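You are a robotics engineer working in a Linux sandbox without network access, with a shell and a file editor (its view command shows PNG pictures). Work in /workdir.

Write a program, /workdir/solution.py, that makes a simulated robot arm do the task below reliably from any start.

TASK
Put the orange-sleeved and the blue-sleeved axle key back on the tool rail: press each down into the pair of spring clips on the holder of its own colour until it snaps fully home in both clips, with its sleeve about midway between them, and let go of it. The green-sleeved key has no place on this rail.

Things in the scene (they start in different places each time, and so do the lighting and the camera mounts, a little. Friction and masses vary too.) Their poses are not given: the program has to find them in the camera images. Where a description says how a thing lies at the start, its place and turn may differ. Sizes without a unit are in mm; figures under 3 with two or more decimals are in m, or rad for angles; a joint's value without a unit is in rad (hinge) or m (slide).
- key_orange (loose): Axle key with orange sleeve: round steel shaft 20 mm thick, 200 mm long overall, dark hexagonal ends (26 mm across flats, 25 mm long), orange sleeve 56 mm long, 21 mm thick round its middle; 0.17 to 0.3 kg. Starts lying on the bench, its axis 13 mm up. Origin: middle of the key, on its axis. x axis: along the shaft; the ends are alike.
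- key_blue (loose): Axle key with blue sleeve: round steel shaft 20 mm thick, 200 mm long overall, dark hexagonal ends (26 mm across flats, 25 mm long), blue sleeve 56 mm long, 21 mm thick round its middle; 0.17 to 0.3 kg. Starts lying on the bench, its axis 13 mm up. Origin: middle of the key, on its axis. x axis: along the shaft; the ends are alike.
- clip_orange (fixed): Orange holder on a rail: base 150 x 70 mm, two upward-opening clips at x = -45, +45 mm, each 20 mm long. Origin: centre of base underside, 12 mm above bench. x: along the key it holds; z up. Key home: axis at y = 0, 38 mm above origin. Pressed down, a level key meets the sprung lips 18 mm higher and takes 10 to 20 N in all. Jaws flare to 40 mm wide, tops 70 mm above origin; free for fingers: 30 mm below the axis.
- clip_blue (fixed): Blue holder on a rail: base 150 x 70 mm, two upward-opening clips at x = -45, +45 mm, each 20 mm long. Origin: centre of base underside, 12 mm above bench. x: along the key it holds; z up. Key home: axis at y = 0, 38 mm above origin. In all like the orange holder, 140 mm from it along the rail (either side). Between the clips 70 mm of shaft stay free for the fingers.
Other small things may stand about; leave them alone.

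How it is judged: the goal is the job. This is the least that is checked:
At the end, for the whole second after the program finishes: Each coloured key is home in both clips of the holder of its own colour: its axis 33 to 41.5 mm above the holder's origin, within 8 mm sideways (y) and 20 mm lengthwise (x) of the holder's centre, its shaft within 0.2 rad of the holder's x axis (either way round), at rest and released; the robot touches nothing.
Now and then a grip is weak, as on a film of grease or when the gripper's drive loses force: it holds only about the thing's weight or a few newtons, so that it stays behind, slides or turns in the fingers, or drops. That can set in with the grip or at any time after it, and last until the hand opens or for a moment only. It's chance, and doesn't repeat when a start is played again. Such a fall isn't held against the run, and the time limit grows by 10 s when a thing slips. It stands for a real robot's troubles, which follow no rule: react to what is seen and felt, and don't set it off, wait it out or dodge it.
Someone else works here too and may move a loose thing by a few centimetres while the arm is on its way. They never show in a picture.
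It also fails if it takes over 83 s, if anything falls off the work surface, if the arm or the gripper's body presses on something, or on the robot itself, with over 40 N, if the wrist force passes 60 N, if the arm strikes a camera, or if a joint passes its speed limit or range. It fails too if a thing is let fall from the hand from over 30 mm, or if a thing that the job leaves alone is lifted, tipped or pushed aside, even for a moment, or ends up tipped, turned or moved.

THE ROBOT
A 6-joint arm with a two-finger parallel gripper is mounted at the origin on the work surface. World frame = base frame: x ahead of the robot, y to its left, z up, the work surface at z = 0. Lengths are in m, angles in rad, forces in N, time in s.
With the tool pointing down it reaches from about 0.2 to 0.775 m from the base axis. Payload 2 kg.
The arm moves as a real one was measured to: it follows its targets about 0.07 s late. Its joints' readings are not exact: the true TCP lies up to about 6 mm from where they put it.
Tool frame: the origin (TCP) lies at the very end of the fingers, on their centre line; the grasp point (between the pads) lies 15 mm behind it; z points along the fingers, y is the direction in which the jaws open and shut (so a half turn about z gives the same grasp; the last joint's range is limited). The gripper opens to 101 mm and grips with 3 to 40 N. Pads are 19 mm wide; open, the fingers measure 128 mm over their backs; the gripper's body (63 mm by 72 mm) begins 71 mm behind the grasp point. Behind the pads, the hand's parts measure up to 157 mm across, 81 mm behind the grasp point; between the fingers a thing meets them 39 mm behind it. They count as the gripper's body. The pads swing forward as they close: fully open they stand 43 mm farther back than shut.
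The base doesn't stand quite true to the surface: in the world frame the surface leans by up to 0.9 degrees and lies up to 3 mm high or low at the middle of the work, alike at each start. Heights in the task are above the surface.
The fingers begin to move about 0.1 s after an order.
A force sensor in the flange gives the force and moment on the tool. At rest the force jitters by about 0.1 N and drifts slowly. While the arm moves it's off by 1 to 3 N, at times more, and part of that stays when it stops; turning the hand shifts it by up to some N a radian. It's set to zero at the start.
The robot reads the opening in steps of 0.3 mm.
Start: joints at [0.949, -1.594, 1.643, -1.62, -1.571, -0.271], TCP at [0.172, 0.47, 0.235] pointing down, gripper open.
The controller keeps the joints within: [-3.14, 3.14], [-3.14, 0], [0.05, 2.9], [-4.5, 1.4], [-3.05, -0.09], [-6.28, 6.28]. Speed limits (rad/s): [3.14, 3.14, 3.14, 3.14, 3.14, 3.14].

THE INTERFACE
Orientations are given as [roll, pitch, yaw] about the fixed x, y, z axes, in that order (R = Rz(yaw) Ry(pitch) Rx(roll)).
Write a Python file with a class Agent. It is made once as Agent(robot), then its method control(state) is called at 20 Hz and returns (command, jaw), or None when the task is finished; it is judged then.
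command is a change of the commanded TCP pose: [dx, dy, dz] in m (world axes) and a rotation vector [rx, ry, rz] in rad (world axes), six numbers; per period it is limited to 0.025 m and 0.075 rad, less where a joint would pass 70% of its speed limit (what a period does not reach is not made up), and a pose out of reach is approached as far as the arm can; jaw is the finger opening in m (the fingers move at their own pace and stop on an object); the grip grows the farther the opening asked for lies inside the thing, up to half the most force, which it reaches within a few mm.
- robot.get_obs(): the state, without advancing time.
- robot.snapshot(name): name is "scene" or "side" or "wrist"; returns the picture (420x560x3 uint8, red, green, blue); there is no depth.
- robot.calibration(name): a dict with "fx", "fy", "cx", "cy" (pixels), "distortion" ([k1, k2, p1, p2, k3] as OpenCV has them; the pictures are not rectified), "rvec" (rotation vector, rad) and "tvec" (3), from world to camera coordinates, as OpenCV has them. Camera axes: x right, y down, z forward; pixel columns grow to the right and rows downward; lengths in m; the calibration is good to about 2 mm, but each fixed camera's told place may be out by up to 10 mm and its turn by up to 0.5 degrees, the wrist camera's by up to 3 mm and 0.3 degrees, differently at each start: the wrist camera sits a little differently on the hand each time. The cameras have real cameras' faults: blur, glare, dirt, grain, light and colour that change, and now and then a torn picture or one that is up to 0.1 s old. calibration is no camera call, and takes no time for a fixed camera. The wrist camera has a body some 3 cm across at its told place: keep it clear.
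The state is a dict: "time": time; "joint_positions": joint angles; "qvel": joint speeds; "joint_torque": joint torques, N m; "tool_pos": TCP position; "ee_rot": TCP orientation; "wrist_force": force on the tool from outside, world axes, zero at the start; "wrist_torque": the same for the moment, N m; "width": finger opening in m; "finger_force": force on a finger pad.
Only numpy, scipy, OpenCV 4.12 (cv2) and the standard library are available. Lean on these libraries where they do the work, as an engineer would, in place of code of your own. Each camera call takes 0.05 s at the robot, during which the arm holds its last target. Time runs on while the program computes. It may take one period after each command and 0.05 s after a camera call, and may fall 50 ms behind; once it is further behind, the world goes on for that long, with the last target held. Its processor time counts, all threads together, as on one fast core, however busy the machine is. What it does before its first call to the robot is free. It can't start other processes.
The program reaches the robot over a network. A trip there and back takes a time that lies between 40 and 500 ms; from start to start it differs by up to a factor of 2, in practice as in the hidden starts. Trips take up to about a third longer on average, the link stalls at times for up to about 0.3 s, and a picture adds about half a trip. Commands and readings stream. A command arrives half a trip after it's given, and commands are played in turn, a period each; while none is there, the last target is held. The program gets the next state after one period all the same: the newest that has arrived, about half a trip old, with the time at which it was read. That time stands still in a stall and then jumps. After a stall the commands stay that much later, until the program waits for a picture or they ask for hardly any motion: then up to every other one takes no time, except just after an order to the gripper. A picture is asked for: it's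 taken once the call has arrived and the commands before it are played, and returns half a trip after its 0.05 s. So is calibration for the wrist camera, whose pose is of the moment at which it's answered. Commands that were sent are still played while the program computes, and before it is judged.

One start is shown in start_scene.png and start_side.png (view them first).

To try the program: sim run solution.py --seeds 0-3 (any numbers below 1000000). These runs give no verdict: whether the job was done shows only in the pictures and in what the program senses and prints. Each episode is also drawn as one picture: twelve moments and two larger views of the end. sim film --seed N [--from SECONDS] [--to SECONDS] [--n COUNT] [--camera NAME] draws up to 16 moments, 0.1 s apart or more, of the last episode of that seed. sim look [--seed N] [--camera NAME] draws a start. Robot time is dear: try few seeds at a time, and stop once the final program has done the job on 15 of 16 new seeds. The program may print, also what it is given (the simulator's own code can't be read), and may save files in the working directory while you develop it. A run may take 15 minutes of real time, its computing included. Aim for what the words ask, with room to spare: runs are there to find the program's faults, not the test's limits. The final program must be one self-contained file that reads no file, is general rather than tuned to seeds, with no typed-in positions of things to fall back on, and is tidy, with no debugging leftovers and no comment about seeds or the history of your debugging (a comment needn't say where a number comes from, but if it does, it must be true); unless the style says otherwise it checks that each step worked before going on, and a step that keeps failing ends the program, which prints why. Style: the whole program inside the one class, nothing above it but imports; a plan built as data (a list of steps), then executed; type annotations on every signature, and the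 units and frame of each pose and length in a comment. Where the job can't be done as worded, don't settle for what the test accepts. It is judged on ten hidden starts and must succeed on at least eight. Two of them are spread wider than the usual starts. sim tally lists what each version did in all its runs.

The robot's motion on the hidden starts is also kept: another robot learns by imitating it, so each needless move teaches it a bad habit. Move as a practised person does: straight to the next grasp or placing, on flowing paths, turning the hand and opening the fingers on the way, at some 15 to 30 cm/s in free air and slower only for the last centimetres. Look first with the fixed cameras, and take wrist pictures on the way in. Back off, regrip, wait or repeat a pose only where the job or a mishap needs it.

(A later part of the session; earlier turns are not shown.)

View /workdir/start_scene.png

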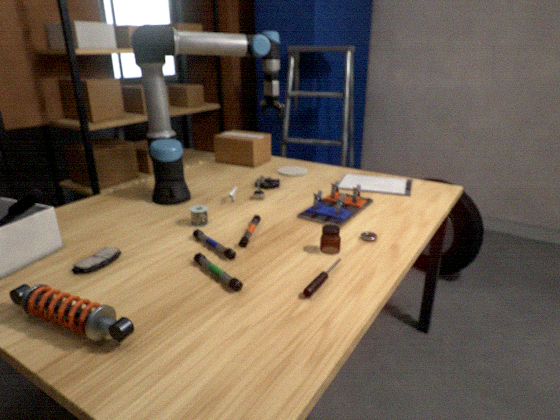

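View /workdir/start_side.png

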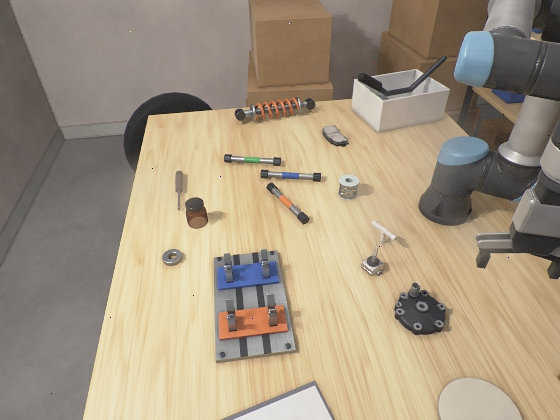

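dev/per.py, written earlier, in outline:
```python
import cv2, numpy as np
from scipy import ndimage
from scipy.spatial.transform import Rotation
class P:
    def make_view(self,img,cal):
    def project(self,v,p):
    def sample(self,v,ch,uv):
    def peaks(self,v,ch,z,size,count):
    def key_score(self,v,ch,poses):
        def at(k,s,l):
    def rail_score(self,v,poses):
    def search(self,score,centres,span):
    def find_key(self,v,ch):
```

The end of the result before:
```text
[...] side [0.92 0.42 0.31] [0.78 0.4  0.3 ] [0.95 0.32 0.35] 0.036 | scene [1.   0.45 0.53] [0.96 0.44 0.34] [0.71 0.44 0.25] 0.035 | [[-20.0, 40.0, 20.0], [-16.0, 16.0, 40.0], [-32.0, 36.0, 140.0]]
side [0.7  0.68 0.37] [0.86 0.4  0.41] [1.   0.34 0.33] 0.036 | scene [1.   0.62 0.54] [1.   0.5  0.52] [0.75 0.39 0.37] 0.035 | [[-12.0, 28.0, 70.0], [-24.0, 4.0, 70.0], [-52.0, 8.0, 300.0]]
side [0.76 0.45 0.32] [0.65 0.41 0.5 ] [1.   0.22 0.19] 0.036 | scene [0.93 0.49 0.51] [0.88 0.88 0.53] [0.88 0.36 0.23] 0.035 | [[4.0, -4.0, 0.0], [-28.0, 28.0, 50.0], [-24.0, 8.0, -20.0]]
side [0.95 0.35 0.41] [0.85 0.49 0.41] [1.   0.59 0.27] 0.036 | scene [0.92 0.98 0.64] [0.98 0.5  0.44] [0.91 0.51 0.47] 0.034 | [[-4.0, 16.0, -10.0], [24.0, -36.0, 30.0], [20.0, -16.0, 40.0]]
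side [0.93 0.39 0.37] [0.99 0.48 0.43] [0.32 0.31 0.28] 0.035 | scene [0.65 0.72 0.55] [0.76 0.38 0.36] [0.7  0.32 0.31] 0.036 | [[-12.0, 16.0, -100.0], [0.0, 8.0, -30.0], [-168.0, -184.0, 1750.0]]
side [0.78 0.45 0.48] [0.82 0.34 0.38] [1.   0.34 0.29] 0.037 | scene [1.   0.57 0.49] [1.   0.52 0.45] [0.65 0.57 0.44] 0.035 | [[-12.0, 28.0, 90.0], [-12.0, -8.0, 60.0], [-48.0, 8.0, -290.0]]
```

```bash
cd /workdir; cat dev/per.py | sed '/^if __name__/,$d' > dev/probe.py; cat >> dev/probe.py <<'E'
import pickle,time,os
class Agent(P):
    def __init__(s,robot):
        s.r=robot;s.g=s.run();s.log=[];s.pics=[];s.jaw=.1
    def control(s,st):
        s.st=st
        if not s.log: s.cmd=np.r_[st['tool_pos'],st['ee_rot'][2]]
        s.log.append((dict(st),s.cmd.copy(),s.jaw))
        try: return next(s.g)
        except StopIteration:
            pickle.dump((s.log,s.pics),open('/workdir/d/p_%d.pkl'%(time.time()*1000),'wb'));return None
    def to(s,p):
        d=p-s.cmd;s.cmd=p.copy();return np.r_[d[:3],0,0,d[3]],s.jaw
    def move(s,p,v=.25):
        a=s.cmd.copy();p=np.array(p);T=max(np.linalg.norm((p-a)[:3])/v*1.3,abs(p[3]-a[3])/.7,.5);n=int(T*20)
        for i in range(1,n+1):
            u=i/n;yield s.to(a+(p-a)*u**3*(10-15*u+6*u*u))
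    def wait(s,n):
        for i in range(n): yield s.to(s.cmd)
    def pic(s,tag,c='wrist'):
        im=s.r.snapshot(c);o=s.r.get_obs();cal=s.r.calibration(c);s.pics.append((tag,c,im,cal,o));return s.make_view(im,cal)
    def run(s):
        v=s.pic('start','side');s.pic('start','scene');s.pic('start')
        rail,_=s.find_rail(v);keys=[s.find_key(v,k)[0] for k in(0,1)]
        print(rail,keys)
        wrap=lambda a,r:r+(a-r+np.pi/2)%np.pi-np.pi/2
        s.jaw=.045
        for k in(0,1):
            c=rail[:2]+k*.14*np.array([-np.sin(rail[3]),np.cos(rail[3])])
            yield from s.move([*c,.13,wrap(rail[3],0)]);yield from s.wait(4);s.pic('holder%d'%k)
        for k in(0,1):
            y=wrap(keys[k][3],0)
            for z in(.13,.085,.055):
                yield from s.move([*keys[k][:2],z,y]);yield from s.wait(4);s.pic('key%d'%k)
            yield from s.move([*keys[k][:2],.13,y])
        for j in(.1,.07,.03,.021,0):
            s.jaw=j;yield from s.wait(16);s.pic('jaw')
E
sim run dev/probe.py --seeds 0-1; ls d
```

```text
seed 0: ran (19.63 s)
  peaks (forces smoothed over 0.04 s; joint_speed as a share of its limit): {'wrist_N': 2.12, 'joint_speed': 0.26}
  printed:
    [0.536 0.354 0.02  2.91 ] [array([ 0.468, -0.038,  0.013,  2.41 ]), array([ 0.544, -0.402,  0.013,  1.68 ])]
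seed 1: ran (20.98 s, 0.05 s of it while the program computed)
  peaks (forces smoothed over 0.04 s; joint_speed as a share of its limit): {'wrist_N': 1.81, 'joint_speed': 0.31}
  printed:
    [0.608 0.31  0.02  3.29 ] [array([ 0.624, -0.194,  0.013,  1.65 ]), array([0.576, 0.014, 0.013, 2.8  ])]
seed 0 drawn, picture: /workdir/pics/film_20_0.png
seed 1 drawn, picture: /workdir/pics/film_20_1.png
2 run
g_1799217221840_1128.pkl
g_1799217222586_1125.pkl
g_1799217240202_1444.pkl
g_1799217240443_1442.pkl
g_1799217241124_1443.pkl
g_1799217241215_1446.pkl
g_1799217245966_2042.pkl
g_1799217246025_2045.pkl
g_1799217246749_2048.pkl
g_1799217247209_2051.pkl
g_1799217251367_2630.pkl
g_1799217251376_2633.pkl
g_1799217252238_2636.pkl
g_1799217252723_2639.pkl
g_1799217256726_3221.pkl
g_1799217256861_3218.pkl
g_1799217257813_3224.pkl
g_1799217258099_3227.pkl
p_1799217509674.pkl
p_1799217510428.pkl
```

```bash
cd /workdir; cat > dev/show.py <<'E'
import pickle,glob,cv2,numpy as np,sys
np.set_printoptions(precision=4,suppress=True,linewidth=160)
log,pics=pickle.load(open(sorted(glob.glob('d/p_*.pkl'))[int(sys.argv[1])],'rb'))
ims=[p[2] for p in pics if p[1]=='wrist'][1:13]
cv2.imwrite('pics/t.png',np.vstack([np.hstack(ims[i:i+3]) for i in range(0,12,3)])[...,::-1])
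for st,c,j in log[::3][:110]: print(round(st['time'],3),c,st['tool_pos']-c[:3],st['wrist_force'].round(1),round(st['width'],4))
E
python3 dev/show.py 0
```

View /workdir/pics/t.png

```text
0.0 [0.1718 0.4695 0.235  1.22  ] [0. 0. 0.] [0. 0. 0.] 0.1008
0.692 [0.1731 0.4691 0.2346 1.2149] [-0.0012  0.0004  0.0004] [-0.3  0.   0.1] 0.1008
0.842 [0.1809 0.4667 0.2324 1.1839] [-0.0079  0.0025  0.0023] [-0.5  0.3  0.2] 0.0925
0.992 [0.1988 0.461  0.2272 1.1126] [-0.0198  0.0063  0.0058] [-0.3  0.9 -0.4] 0.0753
1.142 [0.2277 0.4518 0.2189 0.9971] [-0.0328  0.0105  0.0095] [-0.3  0.8 -0.2] 0.0517
1.283 [0.2666 0.4395 0.2077 0.8422] [-0.0465  0.0149  0.0135] [-0.7  0.1  0.5] 0.045
1.442 [0.3127 0.4248 0.1944 0.6585] [-0.0536  0.0172  0.0156] [ 2.4 -1.8 -0. ] 0.045
1.592 [0.3622 0.4091 0.1801 0.461 ] [-0.0583  0.0187  0.0169] [ 2.9 -0.4  0.5] 0.045
1.742 [0.4111 0.3936 0.166  0.2663] [-0.058   0.0186  0.0168] [ 5.9 -2.5 -0.1] 0.045
1.892 [0.4551 0.3797 0.1533 0.0908] [-0.0529  0.0169  0.0153] [ 7.5 -4.3  0.1] 0.045
2.042 [ 0.4909  0.3683  0.143  -0.052 ] [-0.0435  0.0139  0.0126] [ 7.9 -5.7 -0.8] 0.045
2.192 [ 0.5162  0.3603  0.1357 -0.1529] [-0.0314  0.0099  0.009 ] [ 6.8 -7.7 -0.2] 0.045
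2.342 [ 0.5305  0.3557  0.1316 -0.2098] [-0.0184  0.0057  0.0052] [ 8. -8. -1.] 0.045
2.492 [ 0.5356  0.3541  0.1301 -0.23  ] [-0.0071  0.0022  0.0019] [ 6.9 -9.5 -1.4] 0.045
2.633 [ 0.536   0.354   0.13   -0.2316] [-0.0011  0.0003  0.0002] [ 7.4 -9.3 -0.3] 0.045
2.792 [ 0.536   0.354   0.13   -0.2316] [ 0. -0. -0.] [ 6.9 -9.1 -0.5] 0.045
3.242 [ 0.5338  0.3445  0.13   -0.2316] [0.0022 0.0093 0.    ] [ 7.2 -8.8 -0.2] 0.045
3.392 [ 0.5242  0.3039  0.13   -0.2316] [ 0.0087  0.0373 -0.0001] [ 7.  -7.4  0.1] 0.045
3.542 [ 0.5118  0.2513  0.13   -0.2316] [ 0.0112  0.0473 -0.0001] [ 7.9 -8.8 -1.9] 0.045
3.692 [ 0.5046  0.2209  0.13   -0.2316] [0.0065 0.0268 0.0001] [  6.5 -10.9  -0.4] 0.045
3.833 [ 0.5039  0.2177  0.13   -0.2316] [0.001  0.0036 0.0002] [  7.3 -10.4   0.1] 0.045
3.992 [ 0.5039  0.2177  0.13   -0.2316] [ 0.0001 -0.0001  0.0001] [ 6.9 -8.5 -0.1] 0.045
4.367 [ 0.5034  0.2145  0.13   -0.238 ] [0.0005 0.0032 0.    ] [ 6.9 -8.5 -0.4] 0.045
4.525 [ 0.5008  0.1962  0.13   -0.2737] [ 0.0024  0.0175 -0.0001] [ 7.4 -8.2  0.1] 0.045
4.675 [ 0.4956  0.1591  0.13   -0.3462] [ 0.005   0.0355 -0.    ] [ 7.2 -8.9 -0.3] 0.045
4.825 [ 0.4885  0.1082  0.13   -0.4457] [0.0069 0.0488 0.    ] [ 7.6 -9.4 -1.2] 0.045
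4.975 [ 0.4808  0.0536  0.13   -0.5526] [0.0075 0.0524 0.    ] [  7.  -11.5  -0.7] 0.045
5.125 [ 0.4742  0.0063  0.13   -0.6449] [0.0065 0.0453 0.0001] [  5.  -12.4  -1.3] 0.045
5.275 [ 0.4699 -0.0247  0.13   -0.7055] [0.0043 0.0298 0.    ] [  6.  -14.   -0.8] 0.045
5.425 [ 0.4681 -0.037   0.13   -0.7296] [0.0017 0.0119 0.    ] [  5.5 -14.1  -0.6] 0.045
5.575 [ 0.468  -0.038   0.13   -0.7316] [0.0002 0.0011 0.    ] [  5.7 -13.6  -0.3] 0.045
5.717 [ 0.468  -0.038   0.13   -0.7316] [ 0.     -0.0001  0.    ] [  5.6 -13.1  -0.6] 0.045
6.117 [ 0.468  -0.038   0.1227 -0.7316] [ 0.     -0.      0.0072] [  5.6 -13.1  -0.5] 0.045
6.275 [ 0.468  -0.038   0.0993 -0.7316] [ 0.0003 -0.0001  0.0223] [  5.3 -13.3   0.9] 0.045
6.425 [ 0.468  -0.038   0.0854 -0.7316] [0.     0.     0.0134] [  4.7 -13.6  -0.5] 0.045
6.575 [ 0.468  -0.038   0.085  -0.7316] [-0.0003  0.0001  0.0006] [  5.4 -13.5  -0.7] 0.045
6.967 [ 0.468  -0.038   0.0847 -0.7316] [-0.      0.      0.0003] [  5.2 -13.2  -0. ] 0.045
7.108 [ 0.468  -0.038   0.0755 -0.7316] [ 0.0001 -0.      0.0089] [  5.1 -12.8   0.7] 0.045
7.267 [ 0.468  -0.038   0.0599 -0.7316] [ 0.0002 -0.      0.0147] [  5.6 -12.9   0.6] 0.045
7.417 [ 0.468  -0.038   0.055  -0.7316] [-0.0001  0.      0.0048] [  5.1 -13.8  -0.4] 0.045
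7.558 [ 0.468  -0.038   0.055  -0.7316] [-0.0002  0.0001 -0.    ] [  6.5 -13.2  -0. ] 0.045
7.958 [ 0.468  -0.038   0.0593 -0.7316] [ 0.      0.     -0.0043] [  6.5 -13.1   0.1] 0.045
8.1 [ 0.468  -0.038   0.0925 -0.7316] [-0.0004  0.0002 -0.0327] [  6.2 -13.   -2. ] 0.045
8.258 [ 0.468  -0.038   0.1257 -0.7316] [-0.0001  0.     -0.0319] [  6.7 -13.9  -1.1] 0.045
8.408 [ 0.468  -0.0381  0.13   -0.7317] [ 0.0005 -0.0001 -0.0043] [  5.4 -13.6   1.1] 0.045
8.558 [ 0.4688 -0.0416  0.13   -0.7388] [-0.0006  0.0034  0.0002] [  6.2 -13.3  -0.5] 0.045
8.708 [ 0.4715 -0.0549  0.13   -0.7655] [-0.0026  0.0128  0.0001] [  5.6 -13.4   0.1] 0.045
8.858 [ 0.477  -0.0809  0.13   -0.8176] [-0.0052  0.025   0.    ] [  5.  -13.   -0.7] 0.045
9.008 [ 0.485  -0.1192  0.13   -0.8944] [-0.0076  0.0368  0.0001] [  4.7 -13.8   0.5] 0.045
9.158 [ 0.4949 -0.167   0.13   -0.9903] [-0.0094  0.046   0.0001] [  5.3 -13.8   0. ] 0.045
9.3 [ 0.506  -0.22    0.13   -1.0966] [-0.011   0.0538  0.0001] [  3.8 -15.1  -1. ] 0.045
9.45 [ 0.5171 -0.273   0.13   -1.2029] [-0.0111  0.054   0.0001] [  3.8 -15.6   0.8] 0.045
9.608 [ 0.527  -0.3208  0.13   -1.2988] [-0.0102  0.0488 -0.0001] [  3.7 -15.8   1.2] 0.045
9.742 [ 0.535  -0.3591  0.13   -1.3755] [-0.0096  0.0467  0.0001] [  2.  -16.8  -0.3] 0.045
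9.892 [ 0.5405 -0.3851  0.13   -1.4276] [-0.0068  0.0324 -0.    ] [  0.1 -17.9  -0. ] 0.045
10.058 [ 0.5432 -0.3984  0.13   -1.4544] [-0.0032  0.015  -0.0001] [  1.6 -16.4   0. ] 0.045
10.2 [ 0.544  -0.4019  0.13   -1.4615] [-0.0011  0.0048 -0.0001] [  0.1 -17.7  -1. ] 0.045
10.35 [ 0.544  -0.402   0.13   -1.4616] [-0.0001  0.0002 -0.0001] [  0.5 -17.9  -0.2] 0.045
10.758 [ 0.544  -0.402   0.1296 -1.4616] [0.     0.     0.0004] [  0.4 -17.3  -0.1] 0.045
10.9 [ 0.544  -0.402   0.1157 -1.4616] [ 0.0001 -0.0001  0.0134] [  0.8 -17.2   0.6] 0.045
11.058 [ 0.544  -0.402   0.0923 -1.4616] [ 0.0002 -0.0002  0.0213] [  0.9 -17.5   1.1] 0.045
11.208 [ 0.544  -0.402   0.085  -1.4616] [-0.0001  0.0001  0.0061] [  0.2 -16.8  -1.4] 0.045
11.35 [ 0.544  -0.402   0.085  -1.4616] [-0.0001  0.0002 -0.0002] [ -0.2 -17.5  -0.5] 0.045
11.742 [ 0.544  -0.402   0.0833 -1.4616] [0.     0.     0.0018] [ -0.  -17.4  -0.4] 0.045
11.908 [ 0.544  -0.402   0.07   -1.4616] [ 0.0001 -0.0001  0.0122] [  1.2 -17.4   0.9] 0.045
12.05 [ 0.544  -0.402   0.0567 -1.4616] [ 0.     -0.      0.0133] [  0.3 -17.3  -0.5] 0.045
12.2 [ 0.544  -0.402   0.055  -1.4616] [-0.0002  0.0002  0.0021] [  0.6 -17.5  -0.4] 0.045
12.35 [ 0.544  -0.402   0.055  -1.4616] [-0.0001  0.0001 -0.0001] [  0.  -16.8   0.3] 0.045
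12.742 [ 0.544  -0.402   0.0672 -1.4616] [-0.0001  0.0001 -0.012 ] [  0.2 -17.    0. ] 0.045
12.883 [ 0.544  -0.402   0.1062 -1.4616] [-0.0004  0.0004 -0.0376] [ -0.2 -17.   -2. ] 0.045
13.033 [ 0.544  -0.402   0.1294 -1.4616] [ 0.0001 -0.0001 -0.0223] [  0.9 -17.8   0.4] 0.045
13.192 [ 0.544  -0.402   0.13   -1.4616] [ 0.0004 -0.0003 -0.0001] [  0.6 -17.3   0.8] 0.045
13.333 [ 0.544  -0.402   0.13   -1.4616] [ 0.     -0.      0.0001] [ -0.1 -18.   -0.6] 0.052
13.475 [ 0.544  -0.402   0.13   -1.4616] [0. 0. 0.] [ -0.3 -18.   -0.3] 0.0702
13.625 [ 0.544  -0.402   0.13   -1.4616] [0. 0. 0.] [ -0.2 -18.   -0.6] 0.0884
13.792 [ 0.544  -0.402   0.13   -1.4616] [0. 0. 0.] [ -0.3 -17.9  -0.4] 0.0998
14.183 [ 0.544  -0.402   0.13   -1.4616] [0. 0. 0.] [ -0.1 -17.8  -0.4] 0.0998
14.333 [ 0.544  -0.402   0.13   -1.4616] [ 0. -0.  0.] [ -0.1 -17.8  -0.3] 0.0986
14.475 [ 0.544  -0.402   0.13   -1.4616] [-0.  0.  0.] [ -0.1 -17.9  -0.3] 0.0868
14.633 [ 0.544  -0.402   0.13   -1.4616] [-0.  0. -0.] [ -0.1 -18.1  -0.4] 0.0702
14.783 [ 0.544  -0.402   0.13   -1.4616] [-0.  0.  0.] [ -0.2 -17.9  -0.4] 0.0699
14.933 [ 0.544  -0.402   0.13   -1.4616] [-0.  0.  0.] [ -0.1 -17.9  -0.5] 0.0699
15.308 [ 0.544  -0.402   0.13   -1.4616] [-0.  0.  0.] [ -0.1 -17.8  -0.4] 0.0699
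15.467 [ 0.544  -0.402   0.13   -1.4616] [-0.  0.  0.] [ -0.  -18.   -0.7] 0.0555
15.617 [ 0.544  -0.402   0.13   -1.4616] [-0. -0.  0.] [ -0.1 -18.1  -0.5] 0.0364
15.767 [ 0.544  -0.402   0.13   -1.4616] [0. 0. 0.] [ -0.1 -18.1  -0.3] 0.03
15.917 [ 0.544  -0.402   0.13   -1.4616] [0. 0. 0.] [ -0.2 -18.   -0.5] 0.03
16.308 [ 0.544  -0.402   0.13   -1.4616] [-0.  0. -0.] [ -0.2 -18.1  -0.4] 0.03
16.4 [ 0.544  -0.402   0.13   -1.4616] [0. 0. 0.] [ -0.3 -18.   -0.6] 0.0287
16.608 [ 0.544  -0.402   0.13   -1.4616] [0. 0. 0.] [  0.  -17.8  -0.6] 0.0211
16.75 [ 0.544  -0.402   0.13   -1.4616] [0. 0. 0.] [ -0.2 -17.7  -0.5] 0.0211
16.908 [ 0.544  -0.402   0.13   -1.4616] [-0.  0.  0.] [  0.1 -17.9  -0.4] 0.0211
17.3 [ 0.544  -0.402   0.13   -1.4616] [0. 0. 0.] [ -0.1 -18.   -0.5] 0.0211
17.45 [ 0.544  -0.402   0.13   -1.4616] [0. 0. 0.] [ -0.1 -17.9  -0.4] 0.0179
17.6 [ 0.544  -0.402   0.13   -1.4616] [-0.  0.  0.] [ -0.1 -18.1  -0.7] 0.0003
17.75 [ 0.544  -0.402   0.13   -1.4616] [-0.  0. -0.] [ -0.1 -17.9  -0.6] -0.0
17.9 [ 0.544  -0.402   0.13   -1.4616] [-0. -0.  0.] [ -0.2 -17.9  -0.5] -0.0
18.05 [ 0.544  -0.402   0.13   -1.4616] [ 0. -0.  0.] [ -0.1 -18.   -0.5] -0.0
```

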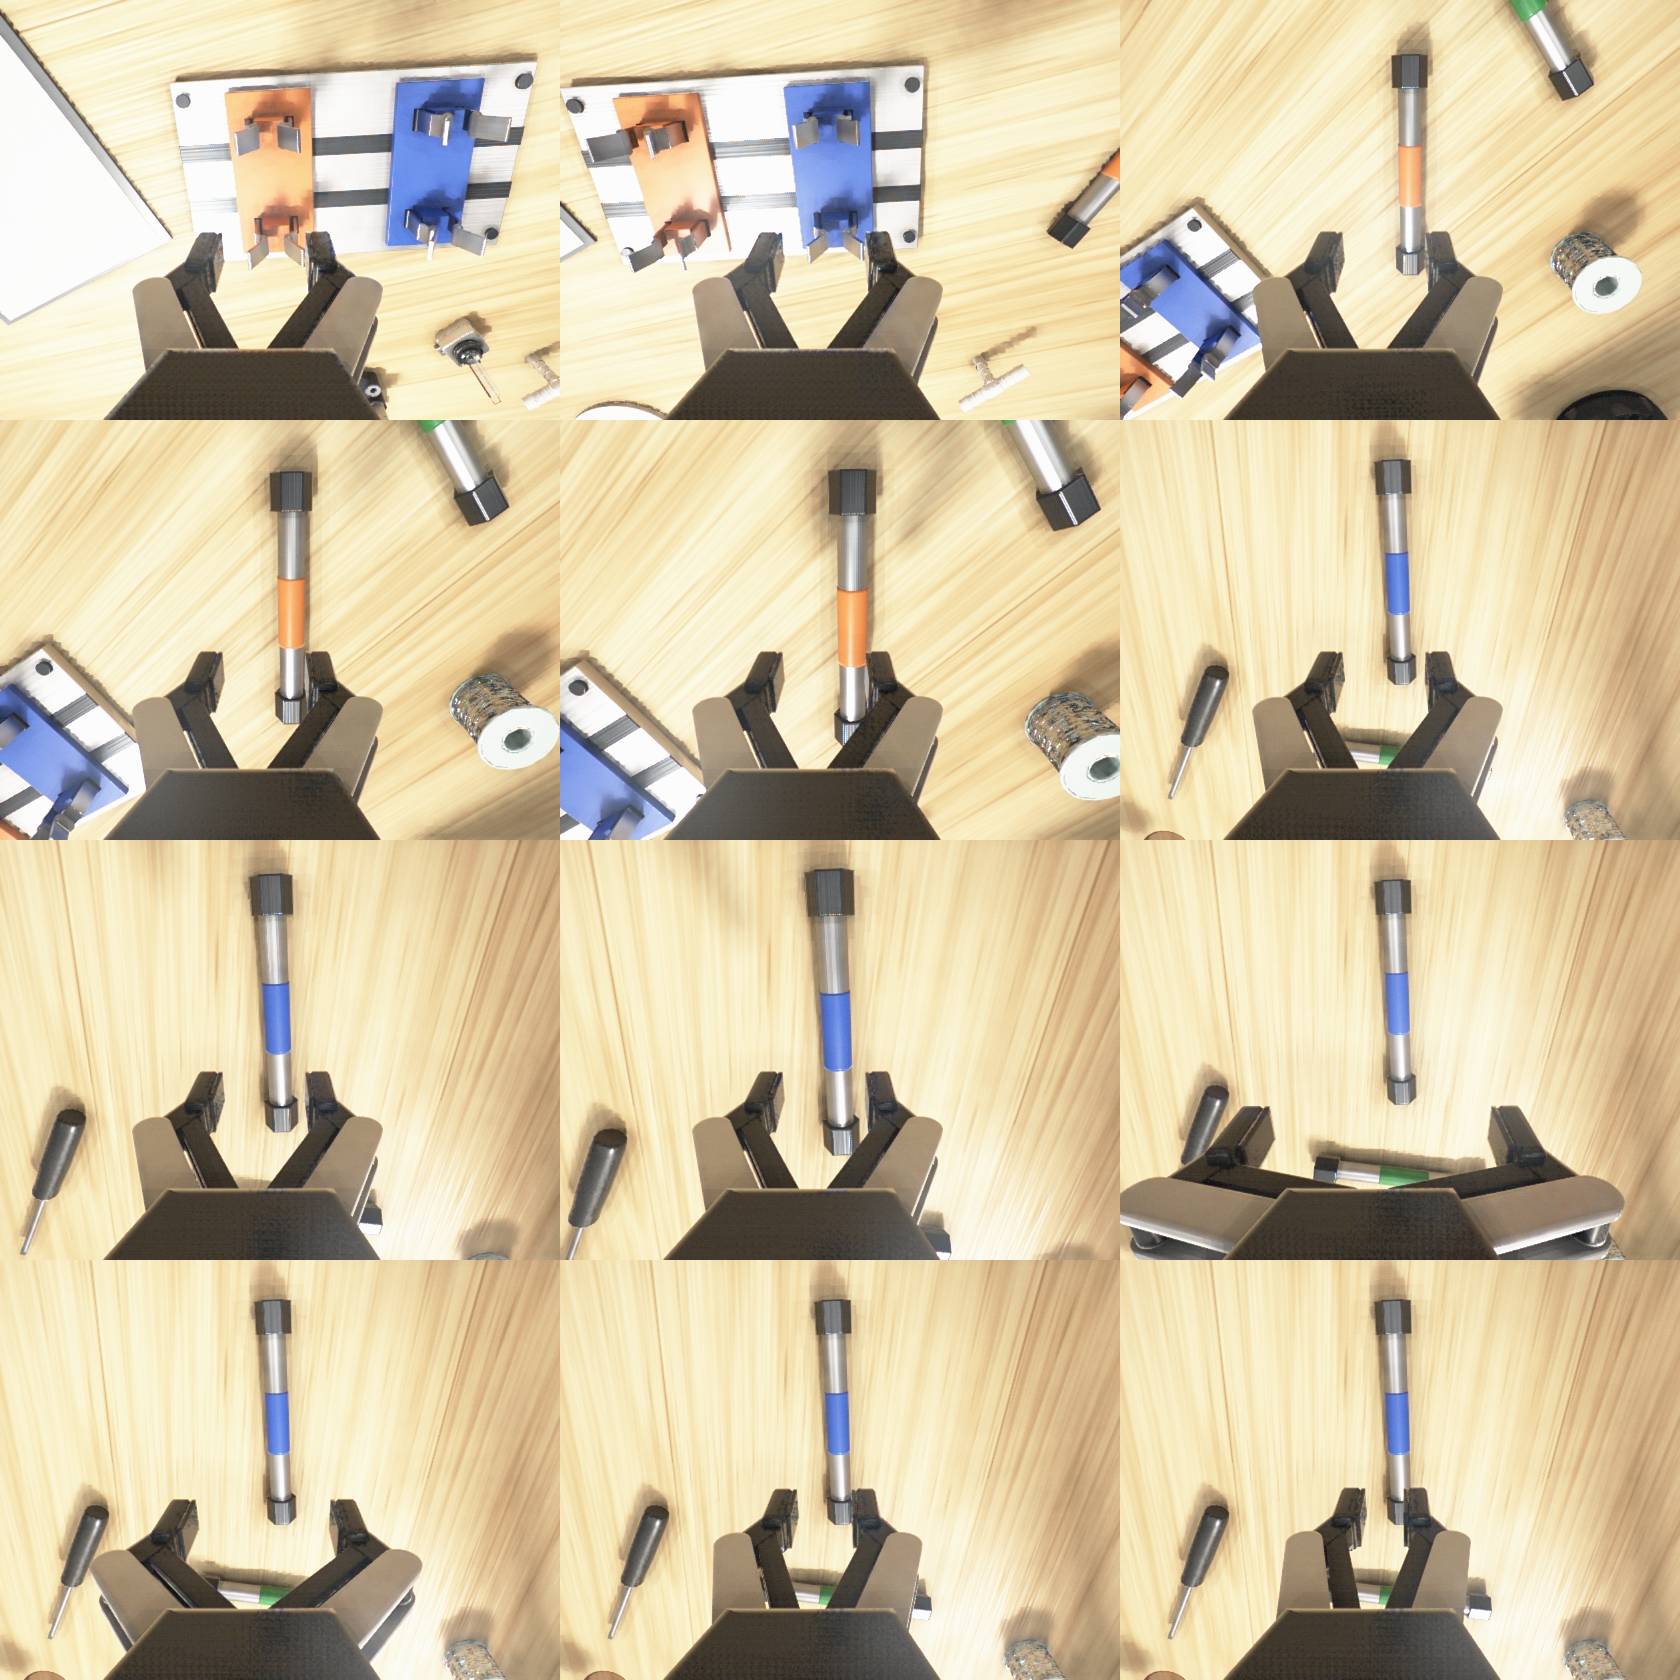

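```bash
cd /workdir; cat > dev/per2.py <<'E'
import sys;sys.path.insert(0,'/workdir/dev')
from per import *
from scipy.optimize import least_squares
class Q(P):
    def make_view(self,img,cal):
        v=P.make_view(self,img,cal)
        r,g,b=cv2.split(cv2.GaussianBlur(v['img'].astype('f4'),(0,0),0.8))
        v['maps']+= [r-g,b-g,-(r+g+b)/3]
        return v
    def key_outline(self,x,eye,ch):
        c=x[:3];d=np.array([np.cos(x[3])*np.cos(x[4]),np.sin(x[3])*np.cos(x[4]),np.sin(x[4])])
        n=np.cross(d,c-eye);n/=np.linalg.norm(n);m=np.cross(d,n)
        m*=np.sign(m@(eye-c));D=(eye-c)@m;es=(eye-c)@d
        rows=[]
        for e in(-1,1):
            for s in np.linspace(-.024,.024,9): rows.append([s,e*.0105,.0105**2/D,0,e,3+ch])
            for f in(-1,1):
                for s in np.linspace(.079,.096,5): rows.append([f*s,e*.015,0,0,e,5])
                for s in np.linspace(.036,.068,4): rows.append([f*s,e*.01,0,0,e,4])
            for l in np.linspace(-.006,.006,5):
                rows.append([e*.028,l,np.sqrt(.0105**2-l*l),e,0,3+ch])
                rows.append([e*.1,l,.013 if e*es<.1 else -.013,e,0,5])
                rows.append([e*.075,l,np.sqrt(.01**2-l*l) if e*es<.075 else .013,-e,0,5])
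        r=np.array(rows)
        return c+r[:,:3]@np.array([d,n,m]), r[:,3:5]@np.array([d,n]), r[:,[4,3]]@np.array([d,n]), r[:,5].astype(int)
    def rail_outline(self,x,eye,ch=None):
        R=Rotation.from_euler('z',x[3]).as_matrix();el=(eye-x[:3])@R
        rows=[]
        for k in(0,1):
            for e in(-1,1):
                for s in np.linspace(-.068,.068,16): rows.append([s,k*.14+e*.035,-.008*(e*(el[1]-k*.14)>.035),0,e,3+k])
                for s in np.linspace(-.03,.03,10): rows.append([e*.075,k*.14+s,-.008*(e*el[0]>.075),e,0,3+k])
        r=np.array(rows)
        return x[:3]+r[:,:3]@R.T,r[:,3:5]@R.T[:2],r[:,[4,3]]@R.T[:2],r[:,5].astype(int)
    def hidden(self,v,p):
        if 'tool' not in v: return np.zeros(len(p),bool)
        R,t,w=v['tool'];e=(v['eye']-t)@R;q=(p-t)@R
        u=(e[0]-.011)/np.maximum(e[0]-q[:,0],1e-6);h=e+u[:,None]*(q-e)
        return (u<1)&(h[:,2]>-1)&(h[:,2]<.002)&((abs(h[:,1])>w/2-.004)|(h[:,2]<-.05))&(abs(h[:,1])<w/2+.012-.6*h[:,2])
    def fit(self,v,outline,x0,sig,reaches):
        x=x0.copy()
        for reach in reaches:
            p,out,tan,ch=outline(x,v['eye'])
            uv=self.project(v,p);t=self.project(v,p+1e-3*tan)-uv;n=t[:,::-1]*[1,-1];n/=np.linalg.norm(n,axis=1,keepdims=True)
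            n*=np.sign(np.sum(n*(self.project(v,p+1e-3*out)-uv),1))[:,None]
            o=np.arange(-reach-1,reach+1.1,.5);line=uv[:,None]+o[:,None]*n[:,None];prof=np.zeros(line.shape[:2])
            for k in np.unique(ch): prof[ch==k]=self.sample(v,k,line[ch==k])
            g=np.nan_to_num(prof[:,:-4]-prof[:,4:]);o=o[2:-2]
            i=np.clip((g*np.exp(-.5*(o/reach)**2)).argmax(1),1,len(o)-2);j=np.arange(len(i))
            a,b,c=g[j,i-1],g[j,i],g[j,i+1]
            off=o[i]+.5*np.clip(.5*(a-c)/np.minimum(a-2*b+c,-1e-6),-1,1)
            vis=~self.hidden(v,p)&~np.isnan(prof).any(1)
            ok=vis&(b>5);tg=uv+off[:,None]*n
            sc=max(reach/5,.5)
            def res(y):
                return np.r_[np.sum((self.project(v,outline(y,v['eye'])[0])-tg)*n,1)[ok]/sc]
            def tot(y):
                r=res(y);return np.r_[np.sign(r)*np.sqrt(np.log1p(r*r)),(y-x0)/sig]
            x=least_squares(tot,x,x_scale=sig,max_nfev=6).x
        r=res(x)*sc
        self.dbg=(tg[ok],r,self.project(v,outline(x,v['eye'])[0])[vis])
        return x,np.sum(abs(r)<1.2)/max(vis.sum(),1)
if __name__=='__main__':
    import pickle,glob,time
    np.set_printoptions(precision=4,suppress=True,linewidth=160)
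    p=Q();ims=[]
    for f in sorted(glob.glob('d/p_*.pkl')):
        log,pics=pickle.load(open(f,'rb'))
        for tag,c,im,cal,o in pics:
            v=p.make_view(im,cal)
            if c=='scene' or tag=='jaw' or (tag=='start' and c=='wrist'):continue
            if c=='wrist': v['tool']=(Rotation.from_euler('xyz',o['ee_rot']).as_matrix(),o['tool_pos'],o['width'])
            for k in ([0,1,2] if tag=='start' else [2] if tag[0]=='h' else [int(tag[-1])]):
                t=time.time()
                x,s=p.find_key(v,k) if k<2 else p.find_rail(v)
                zs=.008 if c=='wrist' else .0001
                if k<2: y,q=p.fit(v,lambda x,e:p.key_outline(x,e,k),np.r_[x,0],np.array([.02,.02,zs,.2,.01]),[8,4,2.5])
                else: y,q=p.fit(v,p.rail_outline,x,np.array([.02,.02,zs,.2]),[8,4,2.5])
                print(tag,c,k,x,round(s,2),y,round(q,2),round(time.time()-t,3))
                if c=='wrist':
                    I=cv2.resize(v['img'],None,fx=2,fy=2)
                    for u,r in zip(*p.dbg[:2]): cv2.circle(I,tuple(np.round(u*2+.5).astype(int).tolist()),2,(0,200,0) if abs(r)<1.2 else (255,0,0),-1)
                    for u in p.dbg[2]: cv2.circle(I,tuple(np.round(u*2+.5).astype(int).tolist()),1,(255,0,255),-1)
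                    ims.append(I[:700,300:850])
    cv2.imwrite('pics/t.png',np.vstack([np.hstack([ims[i+j] for j in(0,3,4,6)]) for i in(0,8)])[...,::-1])
E
python3 dev/per2.py
```

View /workdir/pics/t.png

```text
start side 0 [ 0.468 -0.038  0.013  2.41 ] 0.95 [ 0.4598 -0.0375  0.013   2.3816  0.0208] 0.99 0.043
start side 1 [ 0.544 -0.402  0.013  1.68 ] 0.9 [ 0.5412 -0.3867  0.013   1.7034  0.0149] 1.0 0.038
start side 2 [0.536 0.354 0.02  2.91 ] 1.0 [0.5362 0.3584 0.02   2.9483] 0.93 0.044
holder0 wrist 2 [0.532 0.35  0.02  2.99 ] 0.89 [0.5335 0.3512 0.0142 2.9648] 0.81 0.044
holder1 wrist 2 [0.568 0.338 0.02  2.65 ] 0.71 [0.5576 0.3432 0.0194 2.7611] 0.15 0.044
key0 wrist 0 [ 0.46  -0.062  0.013  2.44 ] 0.82 [ 0.4622 -0.0572  0.0281  2.4147 -0.0131] 0.59 0.039
key0 wrist 0 [ 0.46  -0.062  0.013  2.64 ] 0.81 [ 0.4598 -0.0586  0.0301  2.6117 -0.0006] 0.23 0.041
key0 wrist 0 [ 0.452 -0.058  0.013  2.56 ] 0.94 [ 0.4505 -0.058   0.0047  2.5157  0.0013] 0.54 0.04
key1 wrist 1 [ 0.54  -0.414  0.013  1.65 ] 0.82 [ 0.5387 -0.4131  0.003   1.7146  0.0104] 0.88 0.04
key1 wrist 1 [ 0.54  -0.41   0.013  1.65 ] 0.81 [ 0.5387 -0.4131  0.0031  1.716   0.0058] 0.82 0.039
key1 wrist 1 [ 0.532 -0.406  0.013  1.86 ] 0.82 [ 0.5383 -0.4093 -0.0041  1.7662 -0.0006] 0.56 0.039
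start side 0 [ 0.624 -0.194  0.013  1.65 ] 0.81 [ 0.6228 -0.1799  0.013   1.6672  0.0101] 0.9 0.037
start side 1 [0.576 0.014 0.013 2.8  ] 0.81 [0.5725 0.011  0.013  2.8033 0.005 ] 0.96 0.037
start side 2 [0.608 0.31  0.02  3.29 ] 1.0 [0.6092 0.313  0.02   3.3167] 0.95 0.043
holder0 wrist 2 [0.608 0.322 0.02  3.32 ] 0.95 [0.6051 0.3164 0.0152 3.3386] 0.7 0.046
holder1 wrist 2 [0.612 0.314 0.02  3.24 ] 0.87 [0.6022 0.3169 0.0173 3.3383] 0.72 0.045
key0 wrist 0 [ 0.624 -0.174  0.013  1.64 ] 0.84 [ 0.6237 -0.183   0.0061  1.6813  0.0051] 0.88 0.04
key0 wrist 0 [ 0.628 -0.194  0.013  1.62 ] 0.85 [ 0.6237 -0.1925  0.0238  1.6585 -0.0049] 0.44 0.039
key0 wrist 0 [ 0.628 -0.194  0.013  1.6  ] 0.83 [ 0.624  -0.1917  0.0202  1.6526 -0.0085] 0.4 0.04
key1 wrist 1 [0.58  0.006 0.013 2.8  ] 0.96 [ 0.5793  0.0078  0.021   2.8188 -0.0055] 0.44 0.04
key1 wrist 1 [0.58  0.01  0.013 2.87 ] 0.93 [ 0.5786  0.0074  0.0248  2.8297 -0.0062] 0.55 0.04
key1 wrist 1 [ 0.58   0.002  0.013 -0.02 ] 0.73 [ 0.5835  0.0074  0.008  -0.1772 -0.0004] 0.19 0.04
```

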